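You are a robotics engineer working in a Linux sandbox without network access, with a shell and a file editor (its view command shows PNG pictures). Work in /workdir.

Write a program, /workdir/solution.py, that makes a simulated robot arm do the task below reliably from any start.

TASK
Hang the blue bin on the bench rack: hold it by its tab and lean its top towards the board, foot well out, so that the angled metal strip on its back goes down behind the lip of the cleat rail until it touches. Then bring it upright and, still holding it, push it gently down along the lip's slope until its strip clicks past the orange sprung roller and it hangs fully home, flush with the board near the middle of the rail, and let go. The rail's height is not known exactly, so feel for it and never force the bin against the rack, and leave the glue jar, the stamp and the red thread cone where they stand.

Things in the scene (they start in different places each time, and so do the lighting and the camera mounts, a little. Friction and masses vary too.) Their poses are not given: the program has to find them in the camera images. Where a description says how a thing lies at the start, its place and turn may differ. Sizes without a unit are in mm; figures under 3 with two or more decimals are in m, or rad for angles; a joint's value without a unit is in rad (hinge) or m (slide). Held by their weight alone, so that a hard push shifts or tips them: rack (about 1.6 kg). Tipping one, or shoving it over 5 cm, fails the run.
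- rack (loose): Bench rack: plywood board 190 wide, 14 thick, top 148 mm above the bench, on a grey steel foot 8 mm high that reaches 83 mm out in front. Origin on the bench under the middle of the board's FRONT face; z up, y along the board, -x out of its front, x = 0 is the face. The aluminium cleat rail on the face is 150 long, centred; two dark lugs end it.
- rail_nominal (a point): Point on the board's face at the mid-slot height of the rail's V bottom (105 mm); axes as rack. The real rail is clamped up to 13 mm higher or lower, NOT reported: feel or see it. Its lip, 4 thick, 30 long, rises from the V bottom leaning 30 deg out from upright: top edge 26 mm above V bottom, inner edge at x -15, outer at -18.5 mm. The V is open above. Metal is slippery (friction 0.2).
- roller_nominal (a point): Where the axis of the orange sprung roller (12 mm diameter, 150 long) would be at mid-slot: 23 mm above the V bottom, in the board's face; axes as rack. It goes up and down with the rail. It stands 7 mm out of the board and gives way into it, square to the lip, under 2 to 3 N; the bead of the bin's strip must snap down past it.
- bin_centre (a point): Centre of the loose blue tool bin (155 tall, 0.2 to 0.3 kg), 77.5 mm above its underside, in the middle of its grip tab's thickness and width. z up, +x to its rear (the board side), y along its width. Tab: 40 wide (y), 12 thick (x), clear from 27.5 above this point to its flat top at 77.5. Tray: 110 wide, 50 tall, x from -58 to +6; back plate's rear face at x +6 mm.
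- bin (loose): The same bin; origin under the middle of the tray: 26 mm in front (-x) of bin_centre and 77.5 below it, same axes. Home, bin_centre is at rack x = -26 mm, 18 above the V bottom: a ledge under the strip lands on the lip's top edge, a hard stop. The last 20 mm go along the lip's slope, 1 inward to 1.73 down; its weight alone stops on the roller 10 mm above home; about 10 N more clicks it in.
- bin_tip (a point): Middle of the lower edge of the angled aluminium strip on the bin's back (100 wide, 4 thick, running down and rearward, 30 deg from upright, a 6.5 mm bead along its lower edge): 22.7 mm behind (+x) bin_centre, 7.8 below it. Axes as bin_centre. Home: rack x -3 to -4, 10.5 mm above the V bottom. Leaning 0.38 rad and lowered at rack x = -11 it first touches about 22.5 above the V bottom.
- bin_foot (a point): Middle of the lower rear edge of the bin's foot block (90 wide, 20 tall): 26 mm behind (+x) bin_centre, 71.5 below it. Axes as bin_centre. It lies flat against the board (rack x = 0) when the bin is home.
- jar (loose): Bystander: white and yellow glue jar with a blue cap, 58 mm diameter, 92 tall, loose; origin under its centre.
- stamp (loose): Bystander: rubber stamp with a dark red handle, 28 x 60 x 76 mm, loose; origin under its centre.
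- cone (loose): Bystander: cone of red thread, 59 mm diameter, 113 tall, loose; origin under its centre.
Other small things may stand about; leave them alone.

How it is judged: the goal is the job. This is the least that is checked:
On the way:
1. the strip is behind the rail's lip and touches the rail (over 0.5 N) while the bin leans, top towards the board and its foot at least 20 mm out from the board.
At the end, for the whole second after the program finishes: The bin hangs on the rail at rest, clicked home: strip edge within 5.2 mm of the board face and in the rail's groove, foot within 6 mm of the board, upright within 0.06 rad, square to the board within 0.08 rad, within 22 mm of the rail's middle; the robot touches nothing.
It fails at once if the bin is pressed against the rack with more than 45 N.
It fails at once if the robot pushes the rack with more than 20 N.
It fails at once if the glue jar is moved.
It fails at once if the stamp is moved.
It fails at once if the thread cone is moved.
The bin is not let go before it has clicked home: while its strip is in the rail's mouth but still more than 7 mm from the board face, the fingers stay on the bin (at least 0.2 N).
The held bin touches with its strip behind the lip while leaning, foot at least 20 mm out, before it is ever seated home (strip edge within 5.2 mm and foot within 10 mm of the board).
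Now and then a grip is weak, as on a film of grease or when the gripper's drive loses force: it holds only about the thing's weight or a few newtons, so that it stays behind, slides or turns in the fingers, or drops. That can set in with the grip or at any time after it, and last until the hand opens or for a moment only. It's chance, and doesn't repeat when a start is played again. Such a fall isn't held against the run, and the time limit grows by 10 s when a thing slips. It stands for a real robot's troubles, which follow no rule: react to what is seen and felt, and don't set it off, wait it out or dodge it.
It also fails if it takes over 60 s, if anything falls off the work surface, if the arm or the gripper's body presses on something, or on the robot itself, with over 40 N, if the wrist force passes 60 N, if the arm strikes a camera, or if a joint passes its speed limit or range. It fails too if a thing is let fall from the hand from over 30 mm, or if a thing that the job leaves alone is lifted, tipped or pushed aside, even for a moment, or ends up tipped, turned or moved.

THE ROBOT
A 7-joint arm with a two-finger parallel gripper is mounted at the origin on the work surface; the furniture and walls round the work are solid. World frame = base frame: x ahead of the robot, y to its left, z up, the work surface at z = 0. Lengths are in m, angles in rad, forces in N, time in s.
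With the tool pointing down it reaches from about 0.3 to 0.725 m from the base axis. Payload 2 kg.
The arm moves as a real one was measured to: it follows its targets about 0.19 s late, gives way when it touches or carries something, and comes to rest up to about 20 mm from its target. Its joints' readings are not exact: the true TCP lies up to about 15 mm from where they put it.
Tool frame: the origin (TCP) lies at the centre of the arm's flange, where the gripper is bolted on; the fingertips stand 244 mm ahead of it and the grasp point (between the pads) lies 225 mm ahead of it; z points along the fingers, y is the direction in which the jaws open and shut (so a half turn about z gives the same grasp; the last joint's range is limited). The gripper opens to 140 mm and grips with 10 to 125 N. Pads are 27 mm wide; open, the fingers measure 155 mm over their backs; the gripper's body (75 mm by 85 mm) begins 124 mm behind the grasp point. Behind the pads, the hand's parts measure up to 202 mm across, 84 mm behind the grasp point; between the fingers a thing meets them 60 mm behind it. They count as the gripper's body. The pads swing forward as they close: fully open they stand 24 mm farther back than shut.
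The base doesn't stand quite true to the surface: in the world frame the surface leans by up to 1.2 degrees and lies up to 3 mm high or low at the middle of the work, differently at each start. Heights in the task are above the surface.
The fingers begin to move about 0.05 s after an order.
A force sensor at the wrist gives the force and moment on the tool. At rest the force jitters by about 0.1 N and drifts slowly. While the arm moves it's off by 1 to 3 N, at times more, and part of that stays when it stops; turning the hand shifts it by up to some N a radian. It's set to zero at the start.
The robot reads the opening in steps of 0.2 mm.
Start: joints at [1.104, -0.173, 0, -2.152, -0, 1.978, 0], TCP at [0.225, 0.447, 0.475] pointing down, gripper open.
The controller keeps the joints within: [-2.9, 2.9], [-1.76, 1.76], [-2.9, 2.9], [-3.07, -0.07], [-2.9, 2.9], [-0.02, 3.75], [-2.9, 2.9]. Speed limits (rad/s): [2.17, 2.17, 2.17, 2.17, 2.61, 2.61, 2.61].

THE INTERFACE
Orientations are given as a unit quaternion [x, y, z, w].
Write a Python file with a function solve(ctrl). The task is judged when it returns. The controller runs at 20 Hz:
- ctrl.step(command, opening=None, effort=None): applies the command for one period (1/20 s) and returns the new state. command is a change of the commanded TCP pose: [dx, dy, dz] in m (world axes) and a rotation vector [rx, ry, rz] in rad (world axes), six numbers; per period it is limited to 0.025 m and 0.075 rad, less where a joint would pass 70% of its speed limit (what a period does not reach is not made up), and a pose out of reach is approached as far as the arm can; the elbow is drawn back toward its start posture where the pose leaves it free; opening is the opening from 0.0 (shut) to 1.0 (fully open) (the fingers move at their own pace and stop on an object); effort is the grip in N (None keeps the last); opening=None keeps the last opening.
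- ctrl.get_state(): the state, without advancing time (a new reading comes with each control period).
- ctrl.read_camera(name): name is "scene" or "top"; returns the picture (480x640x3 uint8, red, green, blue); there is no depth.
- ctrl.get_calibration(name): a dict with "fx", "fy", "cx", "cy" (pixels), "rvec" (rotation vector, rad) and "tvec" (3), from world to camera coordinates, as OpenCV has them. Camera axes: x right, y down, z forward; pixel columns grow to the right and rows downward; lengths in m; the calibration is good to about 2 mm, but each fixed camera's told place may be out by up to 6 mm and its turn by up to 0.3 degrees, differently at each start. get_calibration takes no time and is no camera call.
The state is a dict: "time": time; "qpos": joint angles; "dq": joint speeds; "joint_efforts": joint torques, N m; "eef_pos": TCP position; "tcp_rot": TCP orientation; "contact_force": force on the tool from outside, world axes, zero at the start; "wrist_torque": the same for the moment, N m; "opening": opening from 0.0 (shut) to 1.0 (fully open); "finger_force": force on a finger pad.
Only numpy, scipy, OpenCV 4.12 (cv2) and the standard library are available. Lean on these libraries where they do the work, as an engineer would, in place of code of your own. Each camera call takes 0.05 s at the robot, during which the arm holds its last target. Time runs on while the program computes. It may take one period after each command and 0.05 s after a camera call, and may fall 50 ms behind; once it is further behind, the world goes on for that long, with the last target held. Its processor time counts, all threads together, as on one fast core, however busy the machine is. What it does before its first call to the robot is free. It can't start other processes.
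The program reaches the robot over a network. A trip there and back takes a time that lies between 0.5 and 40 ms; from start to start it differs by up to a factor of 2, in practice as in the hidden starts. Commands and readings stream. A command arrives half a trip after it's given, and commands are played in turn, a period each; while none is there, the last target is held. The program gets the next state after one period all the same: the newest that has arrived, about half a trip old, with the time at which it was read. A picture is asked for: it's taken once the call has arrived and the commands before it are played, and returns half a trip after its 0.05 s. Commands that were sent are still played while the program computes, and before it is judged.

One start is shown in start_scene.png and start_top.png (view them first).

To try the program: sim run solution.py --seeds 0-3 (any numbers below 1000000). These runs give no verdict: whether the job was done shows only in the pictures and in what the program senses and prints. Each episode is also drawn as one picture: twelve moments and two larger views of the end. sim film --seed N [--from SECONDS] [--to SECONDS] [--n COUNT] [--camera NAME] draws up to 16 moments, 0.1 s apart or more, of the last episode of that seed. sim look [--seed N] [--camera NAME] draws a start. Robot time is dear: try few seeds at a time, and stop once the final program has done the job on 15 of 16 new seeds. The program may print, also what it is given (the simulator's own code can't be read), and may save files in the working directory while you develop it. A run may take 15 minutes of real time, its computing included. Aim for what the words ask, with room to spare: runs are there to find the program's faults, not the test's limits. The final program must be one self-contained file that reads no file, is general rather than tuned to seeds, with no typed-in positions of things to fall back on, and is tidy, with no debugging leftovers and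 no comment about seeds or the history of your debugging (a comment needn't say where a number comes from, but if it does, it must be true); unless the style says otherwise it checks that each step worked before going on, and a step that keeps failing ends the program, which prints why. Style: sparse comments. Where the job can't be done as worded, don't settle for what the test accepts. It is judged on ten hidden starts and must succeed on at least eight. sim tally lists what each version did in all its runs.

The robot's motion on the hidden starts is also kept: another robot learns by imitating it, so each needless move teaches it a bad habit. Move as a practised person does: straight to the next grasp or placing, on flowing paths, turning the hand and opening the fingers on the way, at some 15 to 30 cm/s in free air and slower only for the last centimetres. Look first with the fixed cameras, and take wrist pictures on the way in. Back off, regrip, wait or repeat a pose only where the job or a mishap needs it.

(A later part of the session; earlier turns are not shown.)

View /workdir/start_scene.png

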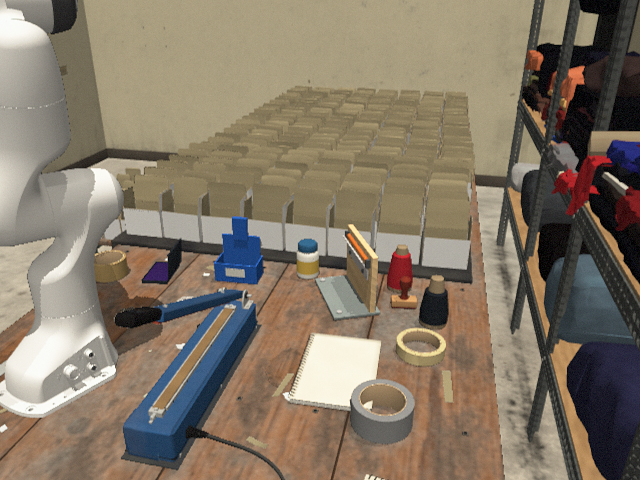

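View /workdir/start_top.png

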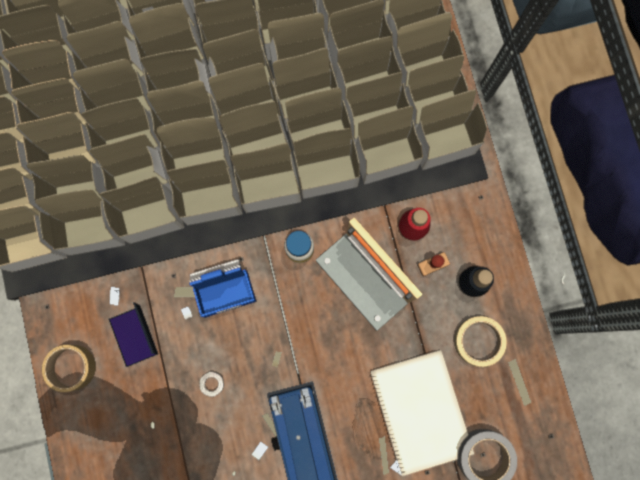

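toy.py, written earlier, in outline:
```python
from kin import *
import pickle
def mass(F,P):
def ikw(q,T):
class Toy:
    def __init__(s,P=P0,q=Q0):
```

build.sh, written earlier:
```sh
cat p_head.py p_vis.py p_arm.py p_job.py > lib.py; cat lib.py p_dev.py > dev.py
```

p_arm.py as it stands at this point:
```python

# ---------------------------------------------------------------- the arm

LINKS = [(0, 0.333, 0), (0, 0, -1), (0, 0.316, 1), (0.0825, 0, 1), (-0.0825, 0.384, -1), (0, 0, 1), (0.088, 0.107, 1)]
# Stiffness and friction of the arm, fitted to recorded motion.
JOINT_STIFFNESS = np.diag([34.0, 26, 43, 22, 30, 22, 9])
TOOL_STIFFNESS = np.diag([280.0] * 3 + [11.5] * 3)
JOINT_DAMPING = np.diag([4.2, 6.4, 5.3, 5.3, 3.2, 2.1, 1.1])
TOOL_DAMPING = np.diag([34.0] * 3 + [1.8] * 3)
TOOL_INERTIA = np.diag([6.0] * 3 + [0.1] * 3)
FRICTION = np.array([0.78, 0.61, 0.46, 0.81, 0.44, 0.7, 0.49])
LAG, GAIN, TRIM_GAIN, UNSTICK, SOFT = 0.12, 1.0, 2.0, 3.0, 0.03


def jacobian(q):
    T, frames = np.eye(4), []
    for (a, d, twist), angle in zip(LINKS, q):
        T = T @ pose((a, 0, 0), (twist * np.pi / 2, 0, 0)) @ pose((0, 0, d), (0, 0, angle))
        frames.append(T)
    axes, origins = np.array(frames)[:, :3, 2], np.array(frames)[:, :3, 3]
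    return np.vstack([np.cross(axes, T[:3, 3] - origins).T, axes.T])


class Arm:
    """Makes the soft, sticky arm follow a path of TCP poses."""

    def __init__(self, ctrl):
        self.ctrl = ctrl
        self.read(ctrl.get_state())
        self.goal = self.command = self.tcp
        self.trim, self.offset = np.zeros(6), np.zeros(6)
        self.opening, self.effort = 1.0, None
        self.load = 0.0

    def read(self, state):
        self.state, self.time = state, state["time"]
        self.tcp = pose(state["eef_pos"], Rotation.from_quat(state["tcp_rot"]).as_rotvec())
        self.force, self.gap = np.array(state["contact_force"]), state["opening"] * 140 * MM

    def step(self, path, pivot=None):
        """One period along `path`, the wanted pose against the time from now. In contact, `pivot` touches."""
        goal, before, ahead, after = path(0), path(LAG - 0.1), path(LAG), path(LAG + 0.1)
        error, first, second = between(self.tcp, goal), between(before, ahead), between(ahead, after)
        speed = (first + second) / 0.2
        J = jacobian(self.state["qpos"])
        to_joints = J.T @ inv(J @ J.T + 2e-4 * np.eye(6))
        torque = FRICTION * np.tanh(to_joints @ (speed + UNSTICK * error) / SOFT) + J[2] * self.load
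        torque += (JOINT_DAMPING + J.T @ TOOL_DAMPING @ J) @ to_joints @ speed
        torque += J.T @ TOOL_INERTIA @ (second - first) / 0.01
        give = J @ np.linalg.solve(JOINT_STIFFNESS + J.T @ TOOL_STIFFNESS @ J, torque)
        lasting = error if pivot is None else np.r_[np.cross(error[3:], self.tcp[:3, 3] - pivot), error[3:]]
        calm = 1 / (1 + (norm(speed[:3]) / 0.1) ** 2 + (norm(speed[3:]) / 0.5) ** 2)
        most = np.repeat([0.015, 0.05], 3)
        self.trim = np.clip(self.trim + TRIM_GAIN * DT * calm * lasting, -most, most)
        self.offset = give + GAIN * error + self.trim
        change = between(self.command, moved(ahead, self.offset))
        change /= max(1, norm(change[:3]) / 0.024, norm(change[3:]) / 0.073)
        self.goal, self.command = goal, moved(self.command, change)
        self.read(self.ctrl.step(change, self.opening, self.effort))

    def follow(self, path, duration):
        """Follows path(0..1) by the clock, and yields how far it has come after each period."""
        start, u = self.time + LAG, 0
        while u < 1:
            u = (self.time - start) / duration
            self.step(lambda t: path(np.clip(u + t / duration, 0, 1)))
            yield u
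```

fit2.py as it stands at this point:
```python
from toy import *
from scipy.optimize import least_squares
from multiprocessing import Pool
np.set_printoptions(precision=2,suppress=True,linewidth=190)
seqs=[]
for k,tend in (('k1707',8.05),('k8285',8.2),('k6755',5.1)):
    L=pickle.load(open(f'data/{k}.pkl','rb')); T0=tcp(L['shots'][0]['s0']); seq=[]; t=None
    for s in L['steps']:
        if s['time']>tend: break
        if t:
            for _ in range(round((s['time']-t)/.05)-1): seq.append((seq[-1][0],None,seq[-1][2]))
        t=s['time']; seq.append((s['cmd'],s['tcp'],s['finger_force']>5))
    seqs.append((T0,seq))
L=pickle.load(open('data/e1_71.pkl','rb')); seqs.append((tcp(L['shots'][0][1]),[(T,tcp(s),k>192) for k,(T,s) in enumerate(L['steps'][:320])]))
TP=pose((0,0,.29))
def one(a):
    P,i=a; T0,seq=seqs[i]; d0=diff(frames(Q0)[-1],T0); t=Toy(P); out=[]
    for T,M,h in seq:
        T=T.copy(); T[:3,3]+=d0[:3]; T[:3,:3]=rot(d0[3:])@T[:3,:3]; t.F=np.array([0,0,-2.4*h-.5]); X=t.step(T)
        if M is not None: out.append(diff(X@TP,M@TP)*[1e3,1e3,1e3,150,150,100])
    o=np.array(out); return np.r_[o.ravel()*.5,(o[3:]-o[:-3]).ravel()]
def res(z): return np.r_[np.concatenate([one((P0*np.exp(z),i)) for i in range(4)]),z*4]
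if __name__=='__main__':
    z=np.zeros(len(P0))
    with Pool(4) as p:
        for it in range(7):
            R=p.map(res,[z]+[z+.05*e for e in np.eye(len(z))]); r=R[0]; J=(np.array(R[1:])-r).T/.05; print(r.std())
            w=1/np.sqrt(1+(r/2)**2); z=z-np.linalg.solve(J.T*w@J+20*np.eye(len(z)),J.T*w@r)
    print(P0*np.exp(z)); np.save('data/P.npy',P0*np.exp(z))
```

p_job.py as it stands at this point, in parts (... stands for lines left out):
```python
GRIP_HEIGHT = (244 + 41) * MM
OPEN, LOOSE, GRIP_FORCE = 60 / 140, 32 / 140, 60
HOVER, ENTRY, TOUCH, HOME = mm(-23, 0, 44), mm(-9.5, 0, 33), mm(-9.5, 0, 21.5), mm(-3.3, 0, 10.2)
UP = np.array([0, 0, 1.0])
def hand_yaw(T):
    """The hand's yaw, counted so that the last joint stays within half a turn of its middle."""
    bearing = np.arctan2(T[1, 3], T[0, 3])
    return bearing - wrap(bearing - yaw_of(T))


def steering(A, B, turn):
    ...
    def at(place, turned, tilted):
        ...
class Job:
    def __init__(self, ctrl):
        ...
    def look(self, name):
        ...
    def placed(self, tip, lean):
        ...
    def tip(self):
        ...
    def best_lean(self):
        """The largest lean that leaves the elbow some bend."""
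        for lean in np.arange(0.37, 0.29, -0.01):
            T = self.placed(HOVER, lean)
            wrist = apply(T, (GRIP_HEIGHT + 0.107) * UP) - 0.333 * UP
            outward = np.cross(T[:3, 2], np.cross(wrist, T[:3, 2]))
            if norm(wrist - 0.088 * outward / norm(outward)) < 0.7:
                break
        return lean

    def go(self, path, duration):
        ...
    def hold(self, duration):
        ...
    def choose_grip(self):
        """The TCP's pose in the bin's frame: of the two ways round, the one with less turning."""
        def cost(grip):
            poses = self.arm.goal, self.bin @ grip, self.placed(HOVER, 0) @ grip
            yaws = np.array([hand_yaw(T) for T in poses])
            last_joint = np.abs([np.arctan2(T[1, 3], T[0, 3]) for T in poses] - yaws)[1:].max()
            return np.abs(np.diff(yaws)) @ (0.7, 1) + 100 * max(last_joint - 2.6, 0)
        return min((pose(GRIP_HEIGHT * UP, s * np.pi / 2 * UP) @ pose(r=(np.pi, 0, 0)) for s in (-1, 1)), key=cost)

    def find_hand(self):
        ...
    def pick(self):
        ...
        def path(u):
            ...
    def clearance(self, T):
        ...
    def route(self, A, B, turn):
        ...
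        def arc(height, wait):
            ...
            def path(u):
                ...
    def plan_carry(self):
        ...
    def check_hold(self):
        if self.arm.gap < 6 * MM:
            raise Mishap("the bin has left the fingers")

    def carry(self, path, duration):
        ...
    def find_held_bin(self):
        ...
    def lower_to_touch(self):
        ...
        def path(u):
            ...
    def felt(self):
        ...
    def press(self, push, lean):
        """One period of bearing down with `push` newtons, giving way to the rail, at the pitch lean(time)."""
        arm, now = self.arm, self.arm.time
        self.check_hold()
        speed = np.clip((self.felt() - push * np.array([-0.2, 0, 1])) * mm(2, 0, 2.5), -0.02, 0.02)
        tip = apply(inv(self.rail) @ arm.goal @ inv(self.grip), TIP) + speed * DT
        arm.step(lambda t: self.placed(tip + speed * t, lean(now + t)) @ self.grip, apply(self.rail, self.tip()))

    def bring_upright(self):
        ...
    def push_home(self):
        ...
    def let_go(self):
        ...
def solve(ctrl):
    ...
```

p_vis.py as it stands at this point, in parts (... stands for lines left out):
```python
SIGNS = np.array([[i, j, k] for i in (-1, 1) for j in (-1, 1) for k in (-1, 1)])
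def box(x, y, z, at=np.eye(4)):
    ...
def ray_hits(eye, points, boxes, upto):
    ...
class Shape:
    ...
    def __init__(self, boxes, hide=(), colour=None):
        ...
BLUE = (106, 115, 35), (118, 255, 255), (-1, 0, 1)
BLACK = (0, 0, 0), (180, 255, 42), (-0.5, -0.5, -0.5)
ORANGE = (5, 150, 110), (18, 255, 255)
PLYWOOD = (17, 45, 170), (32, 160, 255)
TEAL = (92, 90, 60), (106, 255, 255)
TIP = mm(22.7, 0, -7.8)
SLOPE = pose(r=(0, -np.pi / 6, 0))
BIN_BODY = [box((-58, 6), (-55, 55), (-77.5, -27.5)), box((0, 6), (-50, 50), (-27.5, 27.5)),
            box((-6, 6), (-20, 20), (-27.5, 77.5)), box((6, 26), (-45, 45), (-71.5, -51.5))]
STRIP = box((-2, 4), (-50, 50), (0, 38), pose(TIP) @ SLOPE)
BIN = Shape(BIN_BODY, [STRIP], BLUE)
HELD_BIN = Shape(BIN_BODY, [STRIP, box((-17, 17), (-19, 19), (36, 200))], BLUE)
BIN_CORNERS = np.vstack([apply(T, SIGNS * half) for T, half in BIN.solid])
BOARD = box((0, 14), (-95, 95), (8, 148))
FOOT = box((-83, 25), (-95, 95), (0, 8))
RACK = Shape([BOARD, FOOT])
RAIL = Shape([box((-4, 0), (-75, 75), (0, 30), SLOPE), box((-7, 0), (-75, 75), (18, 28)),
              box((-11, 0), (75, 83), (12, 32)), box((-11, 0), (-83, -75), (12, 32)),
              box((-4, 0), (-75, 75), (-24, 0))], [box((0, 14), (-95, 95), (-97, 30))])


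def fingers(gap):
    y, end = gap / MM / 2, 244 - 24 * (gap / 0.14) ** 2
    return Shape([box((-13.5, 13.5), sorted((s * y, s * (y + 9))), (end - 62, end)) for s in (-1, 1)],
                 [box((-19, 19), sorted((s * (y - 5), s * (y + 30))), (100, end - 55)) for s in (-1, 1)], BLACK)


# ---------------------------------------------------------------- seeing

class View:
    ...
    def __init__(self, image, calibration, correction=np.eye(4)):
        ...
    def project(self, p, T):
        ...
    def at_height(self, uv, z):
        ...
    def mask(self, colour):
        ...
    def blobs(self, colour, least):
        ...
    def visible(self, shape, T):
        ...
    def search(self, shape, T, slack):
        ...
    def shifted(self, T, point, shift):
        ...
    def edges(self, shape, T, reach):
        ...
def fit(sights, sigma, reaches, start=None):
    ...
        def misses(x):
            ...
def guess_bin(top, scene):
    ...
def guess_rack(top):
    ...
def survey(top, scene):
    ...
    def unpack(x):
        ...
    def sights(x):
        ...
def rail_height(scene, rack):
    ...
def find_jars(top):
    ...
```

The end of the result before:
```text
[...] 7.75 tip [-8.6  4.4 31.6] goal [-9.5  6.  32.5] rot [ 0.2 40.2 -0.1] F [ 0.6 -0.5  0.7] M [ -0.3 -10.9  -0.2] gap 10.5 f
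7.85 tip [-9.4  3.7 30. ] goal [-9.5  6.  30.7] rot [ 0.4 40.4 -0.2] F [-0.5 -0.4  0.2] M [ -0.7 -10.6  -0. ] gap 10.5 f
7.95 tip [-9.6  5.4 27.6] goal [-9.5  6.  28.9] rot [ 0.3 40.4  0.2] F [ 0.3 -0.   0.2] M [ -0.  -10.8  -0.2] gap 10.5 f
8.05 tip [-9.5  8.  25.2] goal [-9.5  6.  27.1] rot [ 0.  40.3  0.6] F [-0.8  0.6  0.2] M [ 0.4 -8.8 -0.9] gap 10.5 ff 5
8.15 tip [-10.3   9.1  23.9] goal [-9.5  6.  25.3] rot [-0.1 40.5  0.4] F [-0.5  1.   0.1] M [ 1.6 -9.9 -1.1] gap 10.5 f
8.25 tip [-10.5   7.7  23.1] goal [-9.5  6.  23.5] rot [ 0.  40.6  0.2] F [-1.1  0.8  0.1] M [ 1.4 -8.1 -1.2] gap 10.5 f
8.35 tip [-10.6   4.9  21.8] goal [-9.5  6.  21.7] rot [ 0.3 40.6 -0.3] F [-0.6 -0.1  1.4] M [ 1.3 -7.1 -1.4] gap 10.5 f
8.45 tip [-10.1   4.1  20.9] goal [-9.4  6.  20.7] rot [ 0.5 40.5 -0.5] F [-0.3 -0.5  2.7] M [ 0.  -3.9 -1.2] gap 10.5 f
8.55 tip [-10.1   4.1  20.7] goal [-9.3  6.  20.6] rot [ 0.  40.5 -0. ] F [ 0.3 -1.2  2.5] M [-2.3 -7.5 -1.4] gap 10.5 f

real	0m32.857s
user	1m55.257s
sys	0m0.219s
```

```bash
cd /workdir; python3 - <<'E'
s=open('p_arm.py').read()
a=s.index('JOINT_STIFFNESS ='); b=s.index('LAG, GAIN')
s=s[:a]+'''JOINT_STIFFNESS = np.diag([26.0, 20, 33, 16.5, 23, 16.5, 6.6])
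TOOL_STIFFNESS = np.diag([250.0] * 3 + [9.2] * 3)
JOINT_DAMPING = np.diag([4.8, 5.0, 1.8, 3.5, 1.4, 1.9, 0.85])
TOOL_DAMPING = np.diag([23.0] * 3 + [1.2] * 3)
TOOL_INERTIA = np.diag([3.5] * 3 + [0.06] * 3)
FRICTION = np.array([0.34, 0.49, 0.35, 0.6, 0.5, 0.44, 0.32])
FS, KV = 1, 0
'''+s[b:]
s=s.replace("torque = FRICTION *","torque = FS*FRICTION *").replace("self.offset = give + GAIN * error + self.trim","self.offset = give + GAIN * error + self.trim + KV*(between(path(-0.05), path(0.05)) / 0.1 - J @ self.state['dq'])")
open('p_arm.py','w').write(s)
E
cat > t10.py <<'E'
import toy,numpy as np
from multiprocessing import Pool
exec(open('p_head.py').read()+open('p_arm.py').read())
np.set_printoptions(precision=2,suppress=True,linewidth=190)
class Fake:
    def __init__(s,P): s.t=toy.Toy(P); s.T=toy.frames(toy.Q0)[-1]; s.time=0; s.jerk=[]; s.r=np.random.default_rng(0)
    def get_state(s):
        q=s.t.q; T=toy.frames(q)[-1]
        return dict(time=s.time,qpos=q,dq=s.t.dq+s.r.normal(0,.002,7),eef_pos=T[:3,3],tcp_rot=Rotation.from_matrix(T[:3,:3]).as_quat(),contact_force=np.zeros(3),opening=1)
    def step(s,c,o,e): s.T=moved(s.T,c); s.t.step(s.T); s.time+=.05; s.jerk.append(c); return s.get_state()
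G=pose((0,0,.283))@pose(r=(0,0,-np.pi/2))@pose(r=(np.pi,0,0))
def run(P):
    f=Fake(P);a=Arm(f);out=[]
    def go(B,dur,lin=False):
        A=a.goal@inv(G);d=between(A,B);E=[];e=(lambda u:np.clip(u,0,1)) if lin else ease
        for u in a.follow(lambda u:moved(A,d*e(u))@G,dur): E.append((a.tcp@inv(G))[:3,3]-moved(A,d*e(u+.05/dur))[:3,3])
        out.append(np.sqrt((np.array(E)**2).sum(1).mean())*1e3)
    go(pose((.45,-.08,.15),(0,0,.8)),2.6);go(pose((.45,-.075,.078),(0,0,.8)),1.1);go(a.goal@inv(G),.3)
    f.t.F=np.array([0,0,-2.9]);a.load=2.5
    go(pose((.45,-.075,.17),(0,0,.8)),.8)
    R=pose((.49,-.39,0),(0,0,-1.1));go(R@pose((-.04,0,.165),(0,.36,0)),1.8)
    go(R@pose((-.028,-.007,.155),(0,.36,0)),.8);go(R@pose((-.028,-.007,.135),(0,.36,0)),1.1,True)
    go(R@pose((-.033,-.007,.128)),1.6)
    return np.r_[out,np.abs(np.diff(f.jerk,2,axis=0))[:,:3].mean()*1e3]
P=np.load('data/P.npy');P2=P.copy();P2[5:12]*=1.3;P2[12]-=.015;P3=P.copy();P3[5:12]*=.75;P3[12]+=.025
W=np.array([.3,1,1,.5,.5,1.5,3,1,4])
def ev(x):
    global LAG,GAIN,TRIM_GAIN,UNSTICK,SOFT,FS,KV
    LAG,GAIN,TRIM_GAIN,UNSTICK,SOFT,FS,KV=x
    r=np.array([run(p) for p in (P,P2,P3)]); return np.sqrt(((r@W)**2).mean()),r
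if __name__=='__main__':
  x=np.array([.13,.5,2,2,.03,.9,.03]); st=np.array([.015,.25,.8,1.2,.012,.15,.04])
  with Pool(4) as p:
    c,r=ev([.12,1,2,3,.03,1.3,0]); print(c);print(r)
    c,r=ev(x)
    for it in range(7):
        X=[np.maximum(x+s*st*e,[0,0,0,0,.008,0,0]) for e in np.eye(7) for s in (-1,1)]; o=p.map(ev,X); cs=np.array([a[0] for a in o])
        x2=x+sum((X[k]-x) for k in range(14) if cs[k]<c and cs[k]<=cs[k^1])*.7; o2=ev(x2); k=cs.argmin()
        if min(o2[0],cs[k])<c: x,(c,r)=(x2,o2) if o2[0]<cs[k] else (X[k],o[k])
        else: st*=.6
        print(x.round(3).tolist(),c)
    print(r)
E
time OMP_NUM_THREADS=1 python3 t10.py
```

```text
47.34268230281829
[[ 2.18  1.74  0.84  2.13  6.09  3.65  1.49  2.2   0.55]
 [ 2.43  1.2   0.88  1.44  4.93  2.55  1.38  2.05  0.48]
 [ 3.28  5.17  7.95  6.38 10.14 10.2   9.09  8.74  0.84]]
[0.14, 0.675, 2.56, 2.84, 0.022, 1.005, 0.058] 17.548192471540876
[0.14, 0.675, 2.56, 4.04, 0.022, 1.005, 0.058] 17.260588870583604
[0.14, 0.675, 2.56, 4.88, 0.022, 1.005, 0.058] 16.94916058934763
[0.14, 0.675, 2.56, 4.88, 0.022, 1.005, 0.058] 16.94916058934763
[0.134, 0.675, 2.224, 4.88, 0.022, 1.005, 0.058] 16.79065368070538
[0.134, 0.675, 2.224, 4.88, 0.022, 1.005, 0.058] 16.79065368070538
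[0.134, 0.675, 2.224, 4.88, 0.022, 1.005, 0.058] 16.79065368070538
[[2.22 0.87 0.88 1.48 4.75 1.43 0.8  1.8  0.66]
 [3.12 1.   1.07 1.49 3.82 1.67 1.77 1.82 0.59]
 [2.51 1.14 0.89 2.33 6.57 2.23 0.87 1.81 0.75]]

real	0m45.269s
user	2m10.241s
sys	0m0.149s
```

```bash
cd /workdir; python3 - <<'E'
s=open('p_arm.py').read()
s=s.replace("FS, KV = 1, 0\n","").replace("FS*FRICTION","FRICTION")
a=s.index('LAG, GAIN'); b=s.index('def jacobian')
s=s[:a]+"LAG, GAIN, SPEED_GAIN, TRIM_GAIN = 0.135, 0.6, 0.06, 2.2\n\n\n"+s[b:]
a=s.index('class Arm')
s=s[:a]+'''class Arm:
    """Makes the soft, sticky arm follow a path of TCP poses."""

    def __init__(self, ctrl):
        self.ctrl = ctrl
        self.read(ctrl.get_state())
        self.goal = self.command = self.tcp
        self.trim, self.speed = np.zeros(6), np.zeros(6)
        self.opening, self.effort, self.load = 1.0, None, 0.0

    def read(self, state):
        self.state, self.time = state, state["time"]
        self.tcp = pose(state["eef_pos"], Rotation.from_quat(state["tcp_rot"]).as_rotvec())
        self.force, self.gap = np.array(state["contact_force"]), state["opening"] * FULL_GAP

    def step(self, path, pivot=None):
        """One period along `path`, the wanted pose against the time from now. In contact, `pivot` is what touches."""
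        goal, ahead = path(0), path(LAG)
        error, self.speed = between(self.tcp, goal), between(path(-DT), path(DT)) / (2 * DT)
        first, second = between(path(LAG - 0.1), ahead) / 0.1, between(ahead, path(LAG + 0.1)) / 0.1
        speed = (first + second) / 2
        J = jacobian(self.state["qpos"])
        to_joints = J.T @ inv(J @ J.T + 2e-4 * np.eye(6))
        torque = (FRICTION * np.tanh(to_joints @ (speed + 4 * error) / 0.025) + J[2] * self.load
                  + (JOINT_DAMPING + J.T @ TOOL_DAMPING @ J) @ to_joints @ speed
                  + J.T @ TOOL_INERTIA @ (second - first) / 0.1)
        give = J @ np.linalg.solve(JOINT_STIFFNESS + J.T @ TOOL_STIFFNESS @ J, torque)

        # In contact only the turn about the pivot is integrated, so that no force winds up.
        lasting = error if pivot is None else np.r_[np.cross(error[3:], self.tcp[:3, 3] - pivot), error[3:]]
        calm = 1 / (1 + (norm(speed[:3]) / 0.1) ** 2 + (norm(speed[3:]) / 0.5) ** 2)
        most = np.repeat([0.02, 0.05], 3)
        self.trim = np.clip(self.trim + TRIM_GAIN * DT * calm * lasting, -most, most)
        feedback = GAIN * error + SPEED_GAIN * (self.speed - J @ self.state["dq"]) + self.trim

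        change = between(self.command, moved(ahead, give + feedback))
        change /= max(1, norm(change[:3]) / 0.024, norm(change[3:]) / 0.073, np.abs(to_joints @ change).max() / 0.072)
        self.goal, self.command = goal, moved(self.command, change)
        self.read(self.ctrl.step(change, self.opening / FULL_GAP, self.effort))

    def follow(self, path, duration):
        """Follows path(0..duration) by the clock, and yields the time along it after each period."""
        start, now = self.time + LAG, 0
        while now < duration:
            now = self.time - start
            self.step(lambda t: path(np.clip(now + t, 0, duration)))
            yield now

    def go(self, path, duration):
        for _ in self.follow(path, duration):
            pass

    def hold(self, duration):
        goal = self.goal
        for _ in range(round(duration / DT)):
            self.step(lambda t: goal)

    def brake(self, duration=0.25):
        goal, speed = self.goal, self.speed
        for now in np.arange(DT, duration + DT / 2, DT):
            self.step(lambda t: moved(goal, speed * (duration - max(duration - now - t, 0) ** 2 / duration) / 2))
'''
s=s.replace("self.load = 1.0, None","self.load = FULL_GAP, None").replace("LAG, GAIN, SPEED","FULL_GAP = 140 * MM\nLAG, GAIN, SPEED")
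open('p_arm.py','w').write(s)
E
cat > p_job.py <<'E'

# ---------------------------------------------------------------- the job

UP = np.array([0, 0, 1.0])
FINGERTIPS = mm(0, 0, 244)
GRIP_HEIGHT = FINGERTIPS[2] + 40 * MM
WIDE, NARROW = 60 * MM, 32 * MM
FIRM, TIGHT = 55, 125
# Places of the strip's edge, from the V bottom in the rack's axes.
HOVER, ENTRY, TOUCH, HOME = mm(-25, 0, 45), mm(-9.5, 0, 33), mm(-9.5, 0, 21.5), mm(-3.3, 0, 10.2)


def bearing(T):
    return np.arctan2(T[1, 3], T[0, 3])


def hand_yaw(T):
    """The hand's yaw, counted so that the last joint stays within half a turn of its middle."""
    return bearing(T) - wrap(bearing(T) - yaw_of(T))


def steering(A, B, turn):
    """A function for poses from A to B, given the place and the shares made of the turn and of the tilt."""
    tilt = rotvec(rot(-turn * UP) @ B[:3, :3] @ A[:3, :3].T)

    def at(place, turned, tilted):
        T = pose(place)
        T[:3, :3] = rot(turn * turned * UP) @ rot(tilt * tilted) @ A[:3, :3]
        return T
    return at


class Job:
    """`error` is the hand's true place less its reading; `grip` is the TCP's reading in the held bin's frame."""

    def __init__(self, ctrl):
        self.ctrl, self.arm = ctrl, Arm(ctrl)
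        self.corrections = dict(top=np.eye(4), scene=np.eye(4))
        top, scene = self.look("top"), self.look("scene")
        self.bin, self.rack, corrections = survey(top, scene)
        self.corrections = dict(zip(("top", "scene"), corrections))
        top.T, scene.T = corrections[0] @ top.T, corrections[1] @ scene.T
        self.rail = self.rack @ pose(rail_height(scene, self.rack) * UP)
        self.jars = find_jars(top)
        self.high = self.arm.tcp[2, 3]
        self.error, self.zero = np.zeros(3), np.zeros(3)
        self.grip, self.slipped, self.at_rail = None, False, False
        self.lean = self.best_lean()
        note('rack', self.rack[:3,3]*1e3, yaw_of(self.rack), 'h', (inv(self.rack)@self.rail)[2,3]*1e3, 'bin', self.bin[:3,3]*1e3, yaw_of(self.bin), 'jars', self.jars, 'lean', self.lean)

    # ---- geometry

    def placed(self, tip, turn):
        """The bin's pose with its strip's edge at `tip`, turned by a rotation vector in the rack's axes."""
        return self.rail @ pose(tip, turn) @ pose(-TIP)

    def on_bench(self, place, yaw):
        x, y, _ = apply(inv(self.rack), place)
        return self.rack @ pose((x, y, 77.5 * MM), (yaw - yaw_of(self.rack)) * UP)

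    def on_rail(self, tcp):
        """The strip's edge and the bin's turn in the rail's frame, for a pose of the TCP."""
        T = inv(self.rail) @ tcp @ inv(self.grip)
        return apply(T, TIP), rotvec(T[:3, :3])

    def tip(self):
        return self.on_rail(self.arm.tcp)[0]

    def best_lean(self):
        """The largest lean that leaves the elbow some bend."""
        for lean in np.arange(0.35, 0.295, -0.01):
            T = self.placed(HOVER, (0, lean, 0))
            wrist = apply(T, (GRIP_HEIGHT + 0.107) * UP) - 0.333 * UP
            outward = np.cross(T[:3, 2], np.cross(wrist, T[:3, 2]))
            if norm(wrist - 0.088 * outward / norm(outward)) < 0.695:
                break
        return lean

    def clearance(self, T, points=BIN_POINTS):
        """The distance from the rack and the jar of a thing at pose T."""
        p = apply(T, points)
        above = np.maximum(apply(inv(self.rack), p)[:, 2] - 0.092, 0)
        gaps = [np.hypot(np.maximum(norm(p[:, :2] - jar, axis=1) - 0.029, 0), above).min() for jar in self.jars]
        for frame, (B, half) in ((self.rack, BOARD), (self.rack, FOOT), (self.rail, RAIL_BULK)):
            gaps.append(norm(np.maximum(np.abs(apply(inv(frame @ B), p)) - half, 0), axis=1).min())
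        return min(gaps)

    def route(self, A, B, turn):
        """The lowest clear arc for the bin from A, on the bench, to B in the air, and its duration."""
        at, a, b = steering(A, B, turn), A[:3, 3], B[:3, 3]
        far, tilt = norm((b - a)[:2]), norm(np.cross(A[:3, 2], B[:3, 2]))
        travel = max(far / 0.17, abs(turn) / 0.92 + 0.25, tilt / 0.22, 0.4)

        def arc(height, wait, out):
            rise, via = 0.35 + 5.5 * abs(height), b - min(out, far / 4 if out < 0.1 else out) * self.rack[:3, 0]
            end = max(wait + travel, rise)

            def path(t):
                place = bezier([a, via, b], ease(t, wait, end))
                place[2] = a[2] + height * ease(t, 0, rise) + (b[2] - a[2] - height) * ease(t, max(end - 1, 0), end)
                return at(place, ease(t, wait, end - 0.2), ease(t, max(end - 1.5, wait), end))
            return path, end

        low, margin, best = min(0.06, b[2] - a[2]), min(14 * MM, 0.9 * self.clearance(A), 0.9 * self.clearance(B)), -1
        for choice in ((low, 0.15, 0.06), (0.09, 0.2, 0.06), (0.11, 0.25, 0.06), (0.115, 0.45, 0.06),
                       (0.125, 0.7, 0.06), (0.02, 0.15, 0.2)):
            path, end = arc(*choice)
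            room = min(self.clearance(path(t)) for t in np.linspace(0.08, 0.94, 26) * end)
            if room > best:
                best, result = room, (path, end)
                note('  route', list(choice), end, room*1e3)
            if room >= margin:
                break
        return result

    # ---- looking and feeling

    def look(self, name):
        """A picture, with the TCP's reading at the time it was taken."""
        arm = self.arm
        then, before = arm.time, arm.tcp
        image = self.ctrl.read_camera(name)
        arm.read(self.ctrl.get_state())
        view = View(image, self.ctrl.get_calibration(name), self.corrections[name])
        view.tcp = moved(before, (1 - 0.03 / max(arm.time - then, DT)) * between(before, arm.tcp))
        return view

    def find_hand(self):
        view, shape = self.look("scene"), fingers(self.arm.gap)
        _, shift = view.search(shape, view.tcp, 9)
        start = (view.shifted(view.tcp, FINGERTIPS, shift) - view.tcp)[:3, 3]
        x, shares = fit(lambda x: [(view, shape, pose(x) @ view.tcp)], mm(6, 6, 4), (2, 1.5), start)
        note('hand', x*1e3, shares)
        if shares[0] > 0.5 and norm(x) < 0.03:
            self.error = x

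    def find_bin(self, guesses, sigma, slack=10):
        """The bin's pose near the best of some guesses, and the scene view it was found in."""
        top, scene = self.look("top"), self.look("scene")
        guesses = guesses(top, scene)
        (_, shift), T = max(((scene.search(HELD_BIN, T, slack), T) for T in guesses), key=lambda found: found[0][0])
        start = np.r_[(inv(T) @ scene.shifted(T, np.zeros(3), shift))[:3, 3], 0, 0, 0]
        x, shares = fit(lambda x: [(view, HELD_BIN, T @ pose(x[:3], x[3:])) for view in (top, scene)],
                        sigma, (4, 3, 2, 1.5, 1.5), start)
        note('  bin', x*1e3, shares)
        if shares[1] < 0.62:
            raise Mishap("the bin is not seen where it should be")
        return T @ pose(x[:3], x[3:]), scene

    def find_held_bin(self, sideways=8 * MM):
        """Renews `grip` from the pictures."""
        slips = [np.eye(4)]
        if self.slipped:
            slips += [pose(mm(0, 0, 55), (roll, 0, 0)) @ pose(mm(0, 0, -70)) for roll in (0, -0.2, 0.2, -0.4, 0.4)]
        sigma = [8 * MM, sideways, 12 * MM, 0.1 if self.slipped else 0.03, 0.04, 0.03]
        T, scene = self.find_bin(lambda _, scene: [scene.tcp @ inv(self.grip) @ S for S in slips], sigma)
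        self.grip = inv(T) @ scene.tcp
        note('  tip', self.tip()*1e3, self.on_rail(self.arm.tcp)[1]*100)

    def felt(self):
        return (self.arm.force - self.zero) @ self.rail[:3, :3]

    def check_grip(self):
        """Squeezes harder and returns True when the grip first gives way."""
        arm = self.arm
        if arm.gap < 6 * MM:
            raise Mishap("the bin has left the fingers")
        if self.slipped or arm.state["finger_force"] > 0.8 * FIRM:
            return False
        self.slipped, arm.effort = True, TIGHT
        note('SLIP', arm.state["finger_force"])
        return True

    # ---- the steps

    def choose_grasp(self):
        """The TCP's pose in the bin's frame: of the two ways round, the one with less turning."""
        def cost(grasp):
            poses = self.arm.goal, self.bin @ grasp, self.placed(HOVER, np.zeros(3)) @ grasp
            yaws = np.array([hand_yaw(T) for T in poses])
            last_joint = np.abs([bearing(T) for T in poses] - yaws)[1:].max()
            return np.abs(np.diff(yaws)) @ (0.7, 1) + 100 * max(last_joint - 2.6, 0)

        grasps = [pose(GRIP_HEIGHT * UP, s * np.pi / 2 * UP) @ pose(r=(np.pi, 0, 0)) for s in (-1, 1)]
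        away = [between(self.arm.goal, self.bin @ grasp) for grasp in grasps]
        if norm(away[0][:2]) < 0.05:
            return grasps[np.argmin([norm(d[3:]) for d in away])]
        return min(grasps, key=cost)

    def pick(self):
        arm, grasp = self.arm, self.choose_grasp()
        gaps = [gap for gap in (WIDE, NARROW) if self.clearance(self.bin @ grasp, fingers(gap).points) > 4 * MM]
        if not gaps:
            raise Mishap("there is no room for the fingers at the tab")
        A, B = arm.goal, pose(-self.error) @ self.bin @ grasp
        turn = hand_yaw(B) - hand_yaw(A)
        at, way = steering(A, B, turn), (B - A)[:3, 3]
        across, down = max(norm(way[:2]) / 0.21, abs(turn) / 0.85, 0.4), 0.4 + 10 * abs(way[2])
        end = across + 0.63 * down
        fix, fix_from = np.zeros(3), 0.0

        def path(t):
            flat = ease(t, 0, across)
            place = A[:3, 3] + way * (flat, flat, ease(t, max(end - down, 0), end))
            return at(place + fix * ease(t, fix_from, fix_from + 0.55), flat, flat)

        arm.opening, arm.effort = gaps[0], FIRM
        first = self.grip is None
        for t in arm.follow(path, end):
            if first and t > across - 0.2:
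                self.find_hand()
                fix, fix_from, first = -self.error, t + 0.25, False
        self.grip, self.slipped = inv(self.bin) @ arm.goal, False
        note('at grasp', between(arm.tcp, arm.goal)*1e3)
        arm.opening, before = 0.0, arm.gap
        for _ in range(24):
            arm.hold(DT)
            if arm.gap < 15 * MM and abs(before - arm.gap) < 0.3 * MM and arm.state["finger_force"] > 0.9 * FIRM:
                break
            before = arm.gap
        else:
            raise Mishap("the fingers have no firm grip on the tab")
        self.check_grip()
        self.grasp = grasp

    def carry(self):
        arm, B = self.arm, self.placed(HOVER, (0, self.lean, 0))
        turn = hand_yaw(B @ self.grasp) - hand_yaw(self.bin @ self.grasp)
        path, duration = self.route(self.bin, B, turn)
        arm.load = 2.5
        for _ in arm.follow(lambda t: pose(-self.error) @ path(t) @ self.grasp, duration):
            self.grip = inv(self.grasp @ inv(arm.goal) @ pose(-self.error) ) if False else inv(pose(self.error) @ arm.goal @ inv(self.grasp)) @ arm.goal
            if self.check_grip():
                raise Mishap("the bin slipped on the way")

    def lower_to_touch(self):
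        """Brings the leaning strip over the rail's mouth and down; True if it is felt there."""
        arm, speed = self.arm, 0.018
        start, tilt = self.on_rail(arm.goal)
        self.lean = np.clip(tilt[1], 0.32, 0.42)
        entry = ENTRY + (0, np.clip(start[1], -6 * MM, 6 * MM), 0.4 * speed)

        def path(t):
            u = ease(t, 0, 0.8)
            tip = start + u * (entry - start) - speed * max(t - 0.4, 0) * UP
            return self.placed(tip, tilt + u * ((0, self.lean, 0) - tilt)) @ self.grip

        self.at_rail, self.zero, forces = True, arm.force, []
        for t in arm.follow(path, 2.2):
            forces.append(arm.force)
            self.zero = np.median(forces[-14:-3] or [self.zero], axis=0)
            if self.check_grip() or norm(self.felt()) > 6 or (t > 0.8 and self.felt()[2] > 1.4):
                break
            if self.tip()[2] < TOUCH[2] - 7 * MM:
                break
        touched = self.felt()[2] > 1.4
        if self.slipped:
            arm.hold(0.2)
            self.find_held_bin(3 * MM)
        miss = self.tip() - TOUCH
        note('touch', self.tip()*1e3, self.felt())
        return (touched or self.slipped) and abs(miss[0]) < 4.5 * MM and abs(miss[2]) < 5 * MM

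    def back_out(self):
        start, tilt = self.on_rail(self.arm.tcp)
        end = HOVER + (0, start[1], 0)
        via = start + mm(-15, 0, 0) if start[0] < -16 * MM else start + mm(-4, 0, 12)
        self.arm.go(lambda t: self.placed(bezier([start, via, end], ease(t, 0, 0.9)), tilt) @ self.grip, 0.9)
        self.at_rail = False
        self.check_grip()

    def hook(self):
        for _ in range(3):
            self.find_held_bin()
            hand = inv(self.arm.tcp @ inv(self.grip)) @ pose(self.error) @ self.arm.tcp
            if apply(hand, FINGERTIPS)[2] > 60 * MM or abs(hand[1, 2]) > 0.15:
                raise Mishap("the bin has shifted too far in the fingers")
            if self.lower_to_touch():
                return
            self.back_out()
        raise Mishap("the strip does not find the rail's mouth")

    def press(self, push, lean=lambda t: 0.0):
        """One period of bearing down with `push` newtons, giving way to the rail, at the pitch lean(time)."""
        arm, now = self.arm, self.arm.time
        self.check_grip()
        speed = np.clip((self.felt() - push * np.array([-0.2, 0, 1])) * mm(2.5, 0, 3), -0.024, 0.024)
        tip = self.on_rail(arm.goal)[0] + speed * DT
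        arm.step(lambda t: self.placed(tip + speed * t, (0, lean(now + t), 0)) @ self.grip,
                 apply(self.rail, self.tip()))

    def bring_upright(self):
        start, duration = self.arm.time + 0.2, 1.6
        while self.arm.time < start + duration:
            self.press(2.2, lambda t: self.lean * (1 - ease(t, start, start + duration)))
        note('upright', self.tip()*1e3, self.felt())
        if abs(self.tip()[0] - TOUCH[0]) > 14 * MM:
            raise Mishap("the strip has left the rail's mouth")

    def is_home(self, tip, turn):
        """Whether the strip is well on from the roller to the stop, both inward and downward."""
        way = ((tip - TOUCH) / (HOME - TOUCH + (0, 1, 0)))[::2]
        note('home?', way, turn*100)
        return way.min() > 0.45 and 0.68 < way.mean() < 1.6 and norm(turn) < 0.1

    def push_home(self):
        for push in (13, 19, 24):
            heights = [self.tip()[2]]
            while len(heights) < 60 and heights[0] - heights[-1] < 16 * MM:
                self.press(push)
                heights.append(self.tip()[2])
                needed = 8 if heights[0] - heights[-1] > 8 * MM else push - 1.5
                if len(heights) > 5 and heights[-5] - heights[-1] < 0.6 * MM and self.felt()[2] > needed:
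                    break
            note('pushed', self.tip()*1e3, self.felt())
            self.find_held_bin(2 * MM)
            if self.is_home(*self.on_rail(self.arm.tcp)):
                return
        raise Mishap("the strip does not click past the roller")

    def let_go(self):
        arm = self.arm
        A, hung = arm.goal, arm.tcp @ inv(self.grip)
        slack = between(A, pose(2 * MM * UP) @ arm.tcp)
        arm.go(lambda t: moved(A, slack * ease(t, 0, 0.25)), 0.25)
        self.open(NARROW)
        B = arm.goal
        arm.go(lambda t: pose(0.07 * ease(t, 0, 0.8) * self.rack[:3, 2]) @ B, 0.8)
        T = inv(self.rail) @ self.find_bin(lambda *_: [hung], [5 * MM, 2 * MM, 5 * MM, 0.02, 0.04, 0.02])[0]
        note('final', apply(T, TIP)*1e3)
        return self.is_home(apply(T, TIP), rotvec(T[:3, :3]))

    def open(self, gap):
        self.arm.opening, self.arm.load = gap, 0.0
        for _ in range(30):
            self.arm.hold(DT)
            if self.arm.gap > gap - 8 * MM:
                return
        raise Mishap("the fingers do not open")

    # ---- after a mishap

    def set_down(self):
        """Stands the held bin on the nearest free spot on the way back to where it stood."""
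        arm, spot, stood = self.arm, self.bin, self.bin
        if self.at_rail:
            self.back_out()
        if norm((arm.goal @ inv(self.grip) - stood)[:2, 3]) > 10 * MM:
            arm.brake()
            self.slipped = True
            try:
                self.find_held_bin()
            except Mishap:
                self.check_grip()
        B = arm.goal @ inv(self.grip)
        turn = hand_yaw(arm.goal) - hand_yaw(stood @ self.grasp)
        share = 1.0
        if norm((B - stood)[:2, 3]) > 10 * MM:
            for share in np.linspace(0, 1, 9):
                spot = self.on_bench(B[:3, 3] + share * (stood - B)[:3, 3], yaw_of(stood) + (1 - share) * turn)
                if self.clearance(spot) > 18 * MM:
                    break
            else:
                spot = stood
        self.bin = spot
        note('set down', share, spot[:3,3]*1e3)
        path, duration = self.route(spot, B, share * turn)
        self.zero = arm.force
        for _ in arm.follow(lambda t: pose(-2 * MM * ease(t, 0, duration) * UP) @ path(duration - t) @ self.grip, duration):
            self.check_grip()
            if self.felt()[2] > 10 and (arm.tcp @ inv(self.grip) - spot)[2, 3] < 25 * MM:
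                arm.goal = arm.tcp
                break

    def move_aside(self):
        """Takes the empty hand up and out of the top camera's way."""
        A = self.arm.goal
        side = bearing(A) + 0.5
        B = pose((0.42 * np.cos(side), 0.42 * np.sin(side), self.high), (hand_yaw(A) + 0.5) * UP) @ pose(r=(np.pi, 0, 0))
        at, a, b = steering(A, B, 0.5), A[:3, 3], B[:3, 3]
        lift = 0.04 * A[:3, 2] if a[2] < self.high - 0.03 else 0
        points = [a, a - lift, np.r_[a[:2], max(a[2], self.high)] - lift, b]
        self.arm.go(lambda t: at(bezier(points, ease(t, 0, 1.8)), ease(t, 0.5, 1.8), ease(t, 0.5, 1.8)), 1.8)

    def recover(self):
        """Gets the bin standing on the bench, the hand open, and the bin's pose known."""
        arm = self.arm
        try:
            self.check_grip()
            self.set_down()
        except Mishap:
            arm.brake()
        near = norm((arm.tcp - self.bin)[:2, 3]) < 0.06
        self.at_rail = False
        self.open(WIDE if near else NARROW)
        if near:
            arm.hold(0.2)
            try:
                guesses = [self.bin @ pose(r=yaw * UP) for yaw in (0, -0.2, 0.2)]
                self.bin, _ = self.find_bin(lambda *_: guesses, [0.015, 0.015, 0.001, 0.005, 0.005, 0.15], 8)
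                return
            except Mishap:
                pass
        self.move_aside()
        self.bin, _ = self.find_bin(lambda top, scene: [guess_bin(top, scene)], [0.02, 0.02, 0.005, 0.04, 0.04, 0.2], 7)


def solve(ctrl):
    try:
        job = Job(ctrl)
        for attempt in range(4):
            try:
                job.pick()
                job.carry()
                job.hook()
                job.bring_upright()
                job.push_home()
                break
            except Mishap as why:
                print(f"{job.arm.time:.1f} s: {why}")
                job.recover()
        else:
            raise Mishap("the attempts are used up")
        if not job.let_go():
            raise Mishap("the bin does not hang home after letting go")
        print("The bin hangs home.")
    except Mishap as why:
        print("Stopped:", why)
E
python3 - <<'E'
s=open('/workdir/p_job.py').read()
s=s.replace("inv(self.grasp @ inv(arm.goal) @ pose(-self.error) ) if False else ","")
s=s.replace("        self.check_grip()\n        self.grasp = grasp\n","        self.check_grip()\n").replace("self.grip, self.slipped = inv(self.bin) @ arm.goal, False","self.grasp, self.grip, self.slipped = grasp, inv(self.bin) @ arm.goal, False").replace("self.grip, self.slipped, self.at_rail = None, False, False","self.grasp, self.grip, self.slipped, self.at_rail = None, None, False, False")
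open('/workdir/p_job.py','w').write(s)
s=open('/workdir/p_vis.py').read()
s=s.replace("BIN_CORNERS = np.vstack([apply(T, SIGNS * half) for T, half in BIN.solid])","BIN_POINTS = np.vstack([BIN.points[::3]] + [apply(T, SIGNS * half) for T, half in BIN.solid])")
s=s.replace("\n\ndef fingers","RAIL_BULK = box((-19, 0), (-83, 83), (-24, 27))\n\n\ndef fingers",1).replace("30))])\nRAIL_BULK","30))])\nRAIL_BULK")
open('/workdir/p_vis.py','w').write(s)
E
sh build.sh; grep -n -B2 -A3 "^RAIL_BULK" lib.py; sim run dev.py --seeds 2-5
```

```text
125-              box((-11, 0), (75, 83), (12, 32)), box((-11, 0), (-83, -75), (12, 32)),
126-              box((-4, 0), (-75, 75), (-24, 0))], [box((0, 14), (-95, 95), (-97, 30))])
127:RAIL_BULK = box((-19, 0), (-83, 83), (-24, 27))
128-
129-
130-def fingers(gap):
seed 2: ran (16.52 s, 0.12 s of it while the program computed)
  peaks (forces smoothed over 0.04 s; joint_speed as a share of its limit): {'wrist_N': 7.3, 'joint_speed': 0.46}
  printed:
    log k6755
    0.22 survey [0.97 1.   0.9  0.87]
    0.22 rack [ 496.47 -414.78   -3.62] -1.15 h 111.34 bin [ 457.21 -122.54   78.67] 2.01 jars [[ 0.53 -0.22]] lean 0.35
    3.12 hand [-5.66  9.28  2.1 ] [0.78]
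    4.22 at grasp [ 0.18  0.21 -0.86  3.05 -0.66  1.48]
    4.57   route [0.06 0.15 0.06] 3.83 0.0
    4.57   route [0.11 0.25 0.06] 3.93 9.53
    4.57   route [0.12 0.45 0.06] 4.13 12.33
    4.57   route [0.12 0.7  0.06] 4.38 12.99
    9.28   bin [ 3.04 15.45 -0.91  4.89 35.26 12.85] [0.51 0.92]
    9.28   tip [-21.27  16.94  41.53] [ 0.87 38.24  1.52]
    10.93 touch [-10.9    6.81  20.24] [-0.07 -0.04  3.31]
    12.72 upright [-5.59  5.31 17.89] [1.17 0.48 2.82]
    13.43 pushed [1.35 6.96 7.06] [ 0.11 -0.24  8.31]
    13.53   bin [ -4.55  -0.38   0.45 -10.14  15.9   -2.7 ] [0.05 0.81]
    13.53   tip [-3.35  6.44  7.04] [-0.65  0.72 -0.38]
    13.53 home? [0.99 1.28] [-0.65  0.72 -0.38]
    15.22   bin [ 0.19  0.14 -0.56 -0.16  5.59  0.45] [0.   0.82]
    15.22 final [-3.21  6.58  6.35]
    15.22 home? [1.01 1.34] [-0.66  1.28 -0.33]
    The bin hangs home.
seed 3: ran (13.68 s, 0.12 s of it while the program computed)
  peaks (forces smoothed over 0.04 s; joint_speed as a share of its limit): {'wrist_N': 5.83, 'joint_speed': 0.55}
  printed:
    log k6476
    0.23 survey [0.98 1.   0.94 0.82]
    0.23 rack [ 472.92 -398.4    -3.42] -0.85 h 95.13 bin [460.62 -98.54  74.84] -0.17 jars [[ 0.52 -0.22]] lean 0.35
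    2.98 hand [-4.53  8.18 -1.16] [0.83]
    4.12 at grasp [ 0.15 -0.24 -0.95 -1.71 -0.32  1.11]
    4.47   route [0.06 0.15 0.06] 1.73 18.65
    6.53   bin [ 6.22  9.28 -0.38  4.99 10.76 11.84] [0.71 0.91]
    6.53   tip [-17.36  10.4   41.39] [ 0.78 35.76  1.67]
    8.08 touch [-10.73   6.98  22.58] [-0.54  0.03  2.7 ]
    9.88 upright [-6.33  5.76 21.51] [1.14 0.15 2.96]
    10.58 pushed [1.01 6.68 9.84] [-0.97  0.01  8.11]
    10.68   bin [-4.21  0.31 -0.69 -5.53 18.81 -3.09] [0.   0.98]
    10.68   tip [-3.35  6.88  8.66] [-0.32  1.03 -0.24]
    10.68 home? [0.99 1.14] [-0.32  1.03 -0.24]
    12.38   bin [ 0.01  0.29 -0.21 -2.02 -3.99 -5.93] [0.   0.98]
    12.38 final [-3.31  7.02  8.54]
    12.38 home? [1.   1.15] [-0.52  0.63 -0.83]
    The bin hangs home.
seed 4: ran (13.61 s, 0.14 s of it while the program computed)
  peaks (forces smoothed over 0.04 s; joint_speed as a share of its limit): {'wrist_N': 6.83, 'joint_speed': 0.48}
  printed:
    log k5116
    0.24 survey [0.94 1.   0.96 0.84]
    0.24 rack [ 469.32 -382.88    0.37] -1.15 h 110.07 bin [440.15 -39.75  75.39] 0.44 jars [[ 0.51 -0.15]] lean 0.35
    2.70 hand [-9.9   7.48 -4.89] [0.67]
    3.80 at grasp [ 0.5  -0.48 -0.87 -4.03 -1.33  3.24]
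    4.15   route [0.06 0.15 0.06] 2.13 14.73
    6.60   bin [ 1.32  8.83 -0.59 -9.36 24.03 13.63] [0.43 0.89]
    6.60   tip [-22.14  10.28  42.08] [-0.67 37.07  1.91]
    7.95 touch [-9.15  6.37 24.84] [-2.45 -0.13  1.46]
    9.75 upright [-5.38  4.77 18.44] [1.85 0.05 0.7 ]
    10.50 pushed [1.88 7.21 7.14] [ 0.93 -0.07  8.4 ]
    10.61   bin [ -6.47  -3.1    2.25 -21.16   0.37  -0.47] [0.13 0.78]
    10.61   tip [-4.47  3.87  9.14] [-1.72 -0.66 -0.23]
    10.61 home? [0.81 1.09] [-1.72 -0.66 -0.23]
    12.31   bin [ 0.26 -1.11  0.12  5.78  2.75 -3.3 ] [0.05 0.78]
    12.31 final [-4.23  2.74  9.22]
    12.31 home? [0.85 1.09] [-1.15 -0.39 -0.56]
    The bin hangs home.
seed 5: ran (13.68 s, 0.12 s of it while the program computed)
  peaks (forces smoothed over 0.04 s; joint_speed as a share of its limit): {'wrist_N': 7.04, 'joint_speed': 0.49}
  printed:
    log k5650
    0.22 survey [1.   0.99 0.94 0.93]
    0.22 rack [ 470.77 -402.97   -5.21] -1.07 h 117.0 bin [ 483.27 -127.8    75.79] -0.18 jars [[ 0.52 -0.24]] lean 0.35
    3.17 hand [-5.68  8.44 -2.35] [0.76]
    4.28 at grasp [ 0.11 -0.22 -0.54  2.72 -1.97  2.55]
    4.62   route [0.06 0.15 0.06] 1.71 0.69
    4.62   route [0.09 0.2  0.06] 1.76 4.01
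    4.62   route [0.11 0.25 0.06] 1.81 16.51
    6.72   bin [  4.44   8.26   1.56 -10.03  30.27   7.23] [0.58 0.89]
    6.72   tip [-18.46   9.43  43.27] [-0.65 37.79  1.19]
    8.03 touch [-9.12  5.33 25.56] [-1.57  0.42  1.52]
    9.82 upright [-5.78  4.65 20.49] [0.82 0.14 1.51]
    10.57 pushed [1.34 6.38 9.42] [0.01 0.28 9.38]
    10.68   bin [ -5.52  -0.82  -0.09 -18.6   15.47   8.12] [0.06 0.88]
    10.68   tip [-4.31  5.62  8.9 ] [-1.52  0.61  0.52]
    10.68 home? [0.84 1.12] [-1.52  0.61  0.52]
    12.38   bin [  0.94   0.59  -1.33  -9.     2.96 -12.49] [0.  0.9]
    12.38 final [-3.41  5.84  7.49]
    12.38 home? [0.98 1.24] [-2.43  0.89 -0.73]
    The bin hangs home.
seed 2 drawn, picture: /workdir/pics/film_18_2.png
seed 3 drawn, picture: /workdir/pics/film_18_3.png
seed 4 drawn, picture: /workdir/pics/film_18_4.png
seed 5 drawn, picture: /workdir/pics/film_18_5.png
4 run
```

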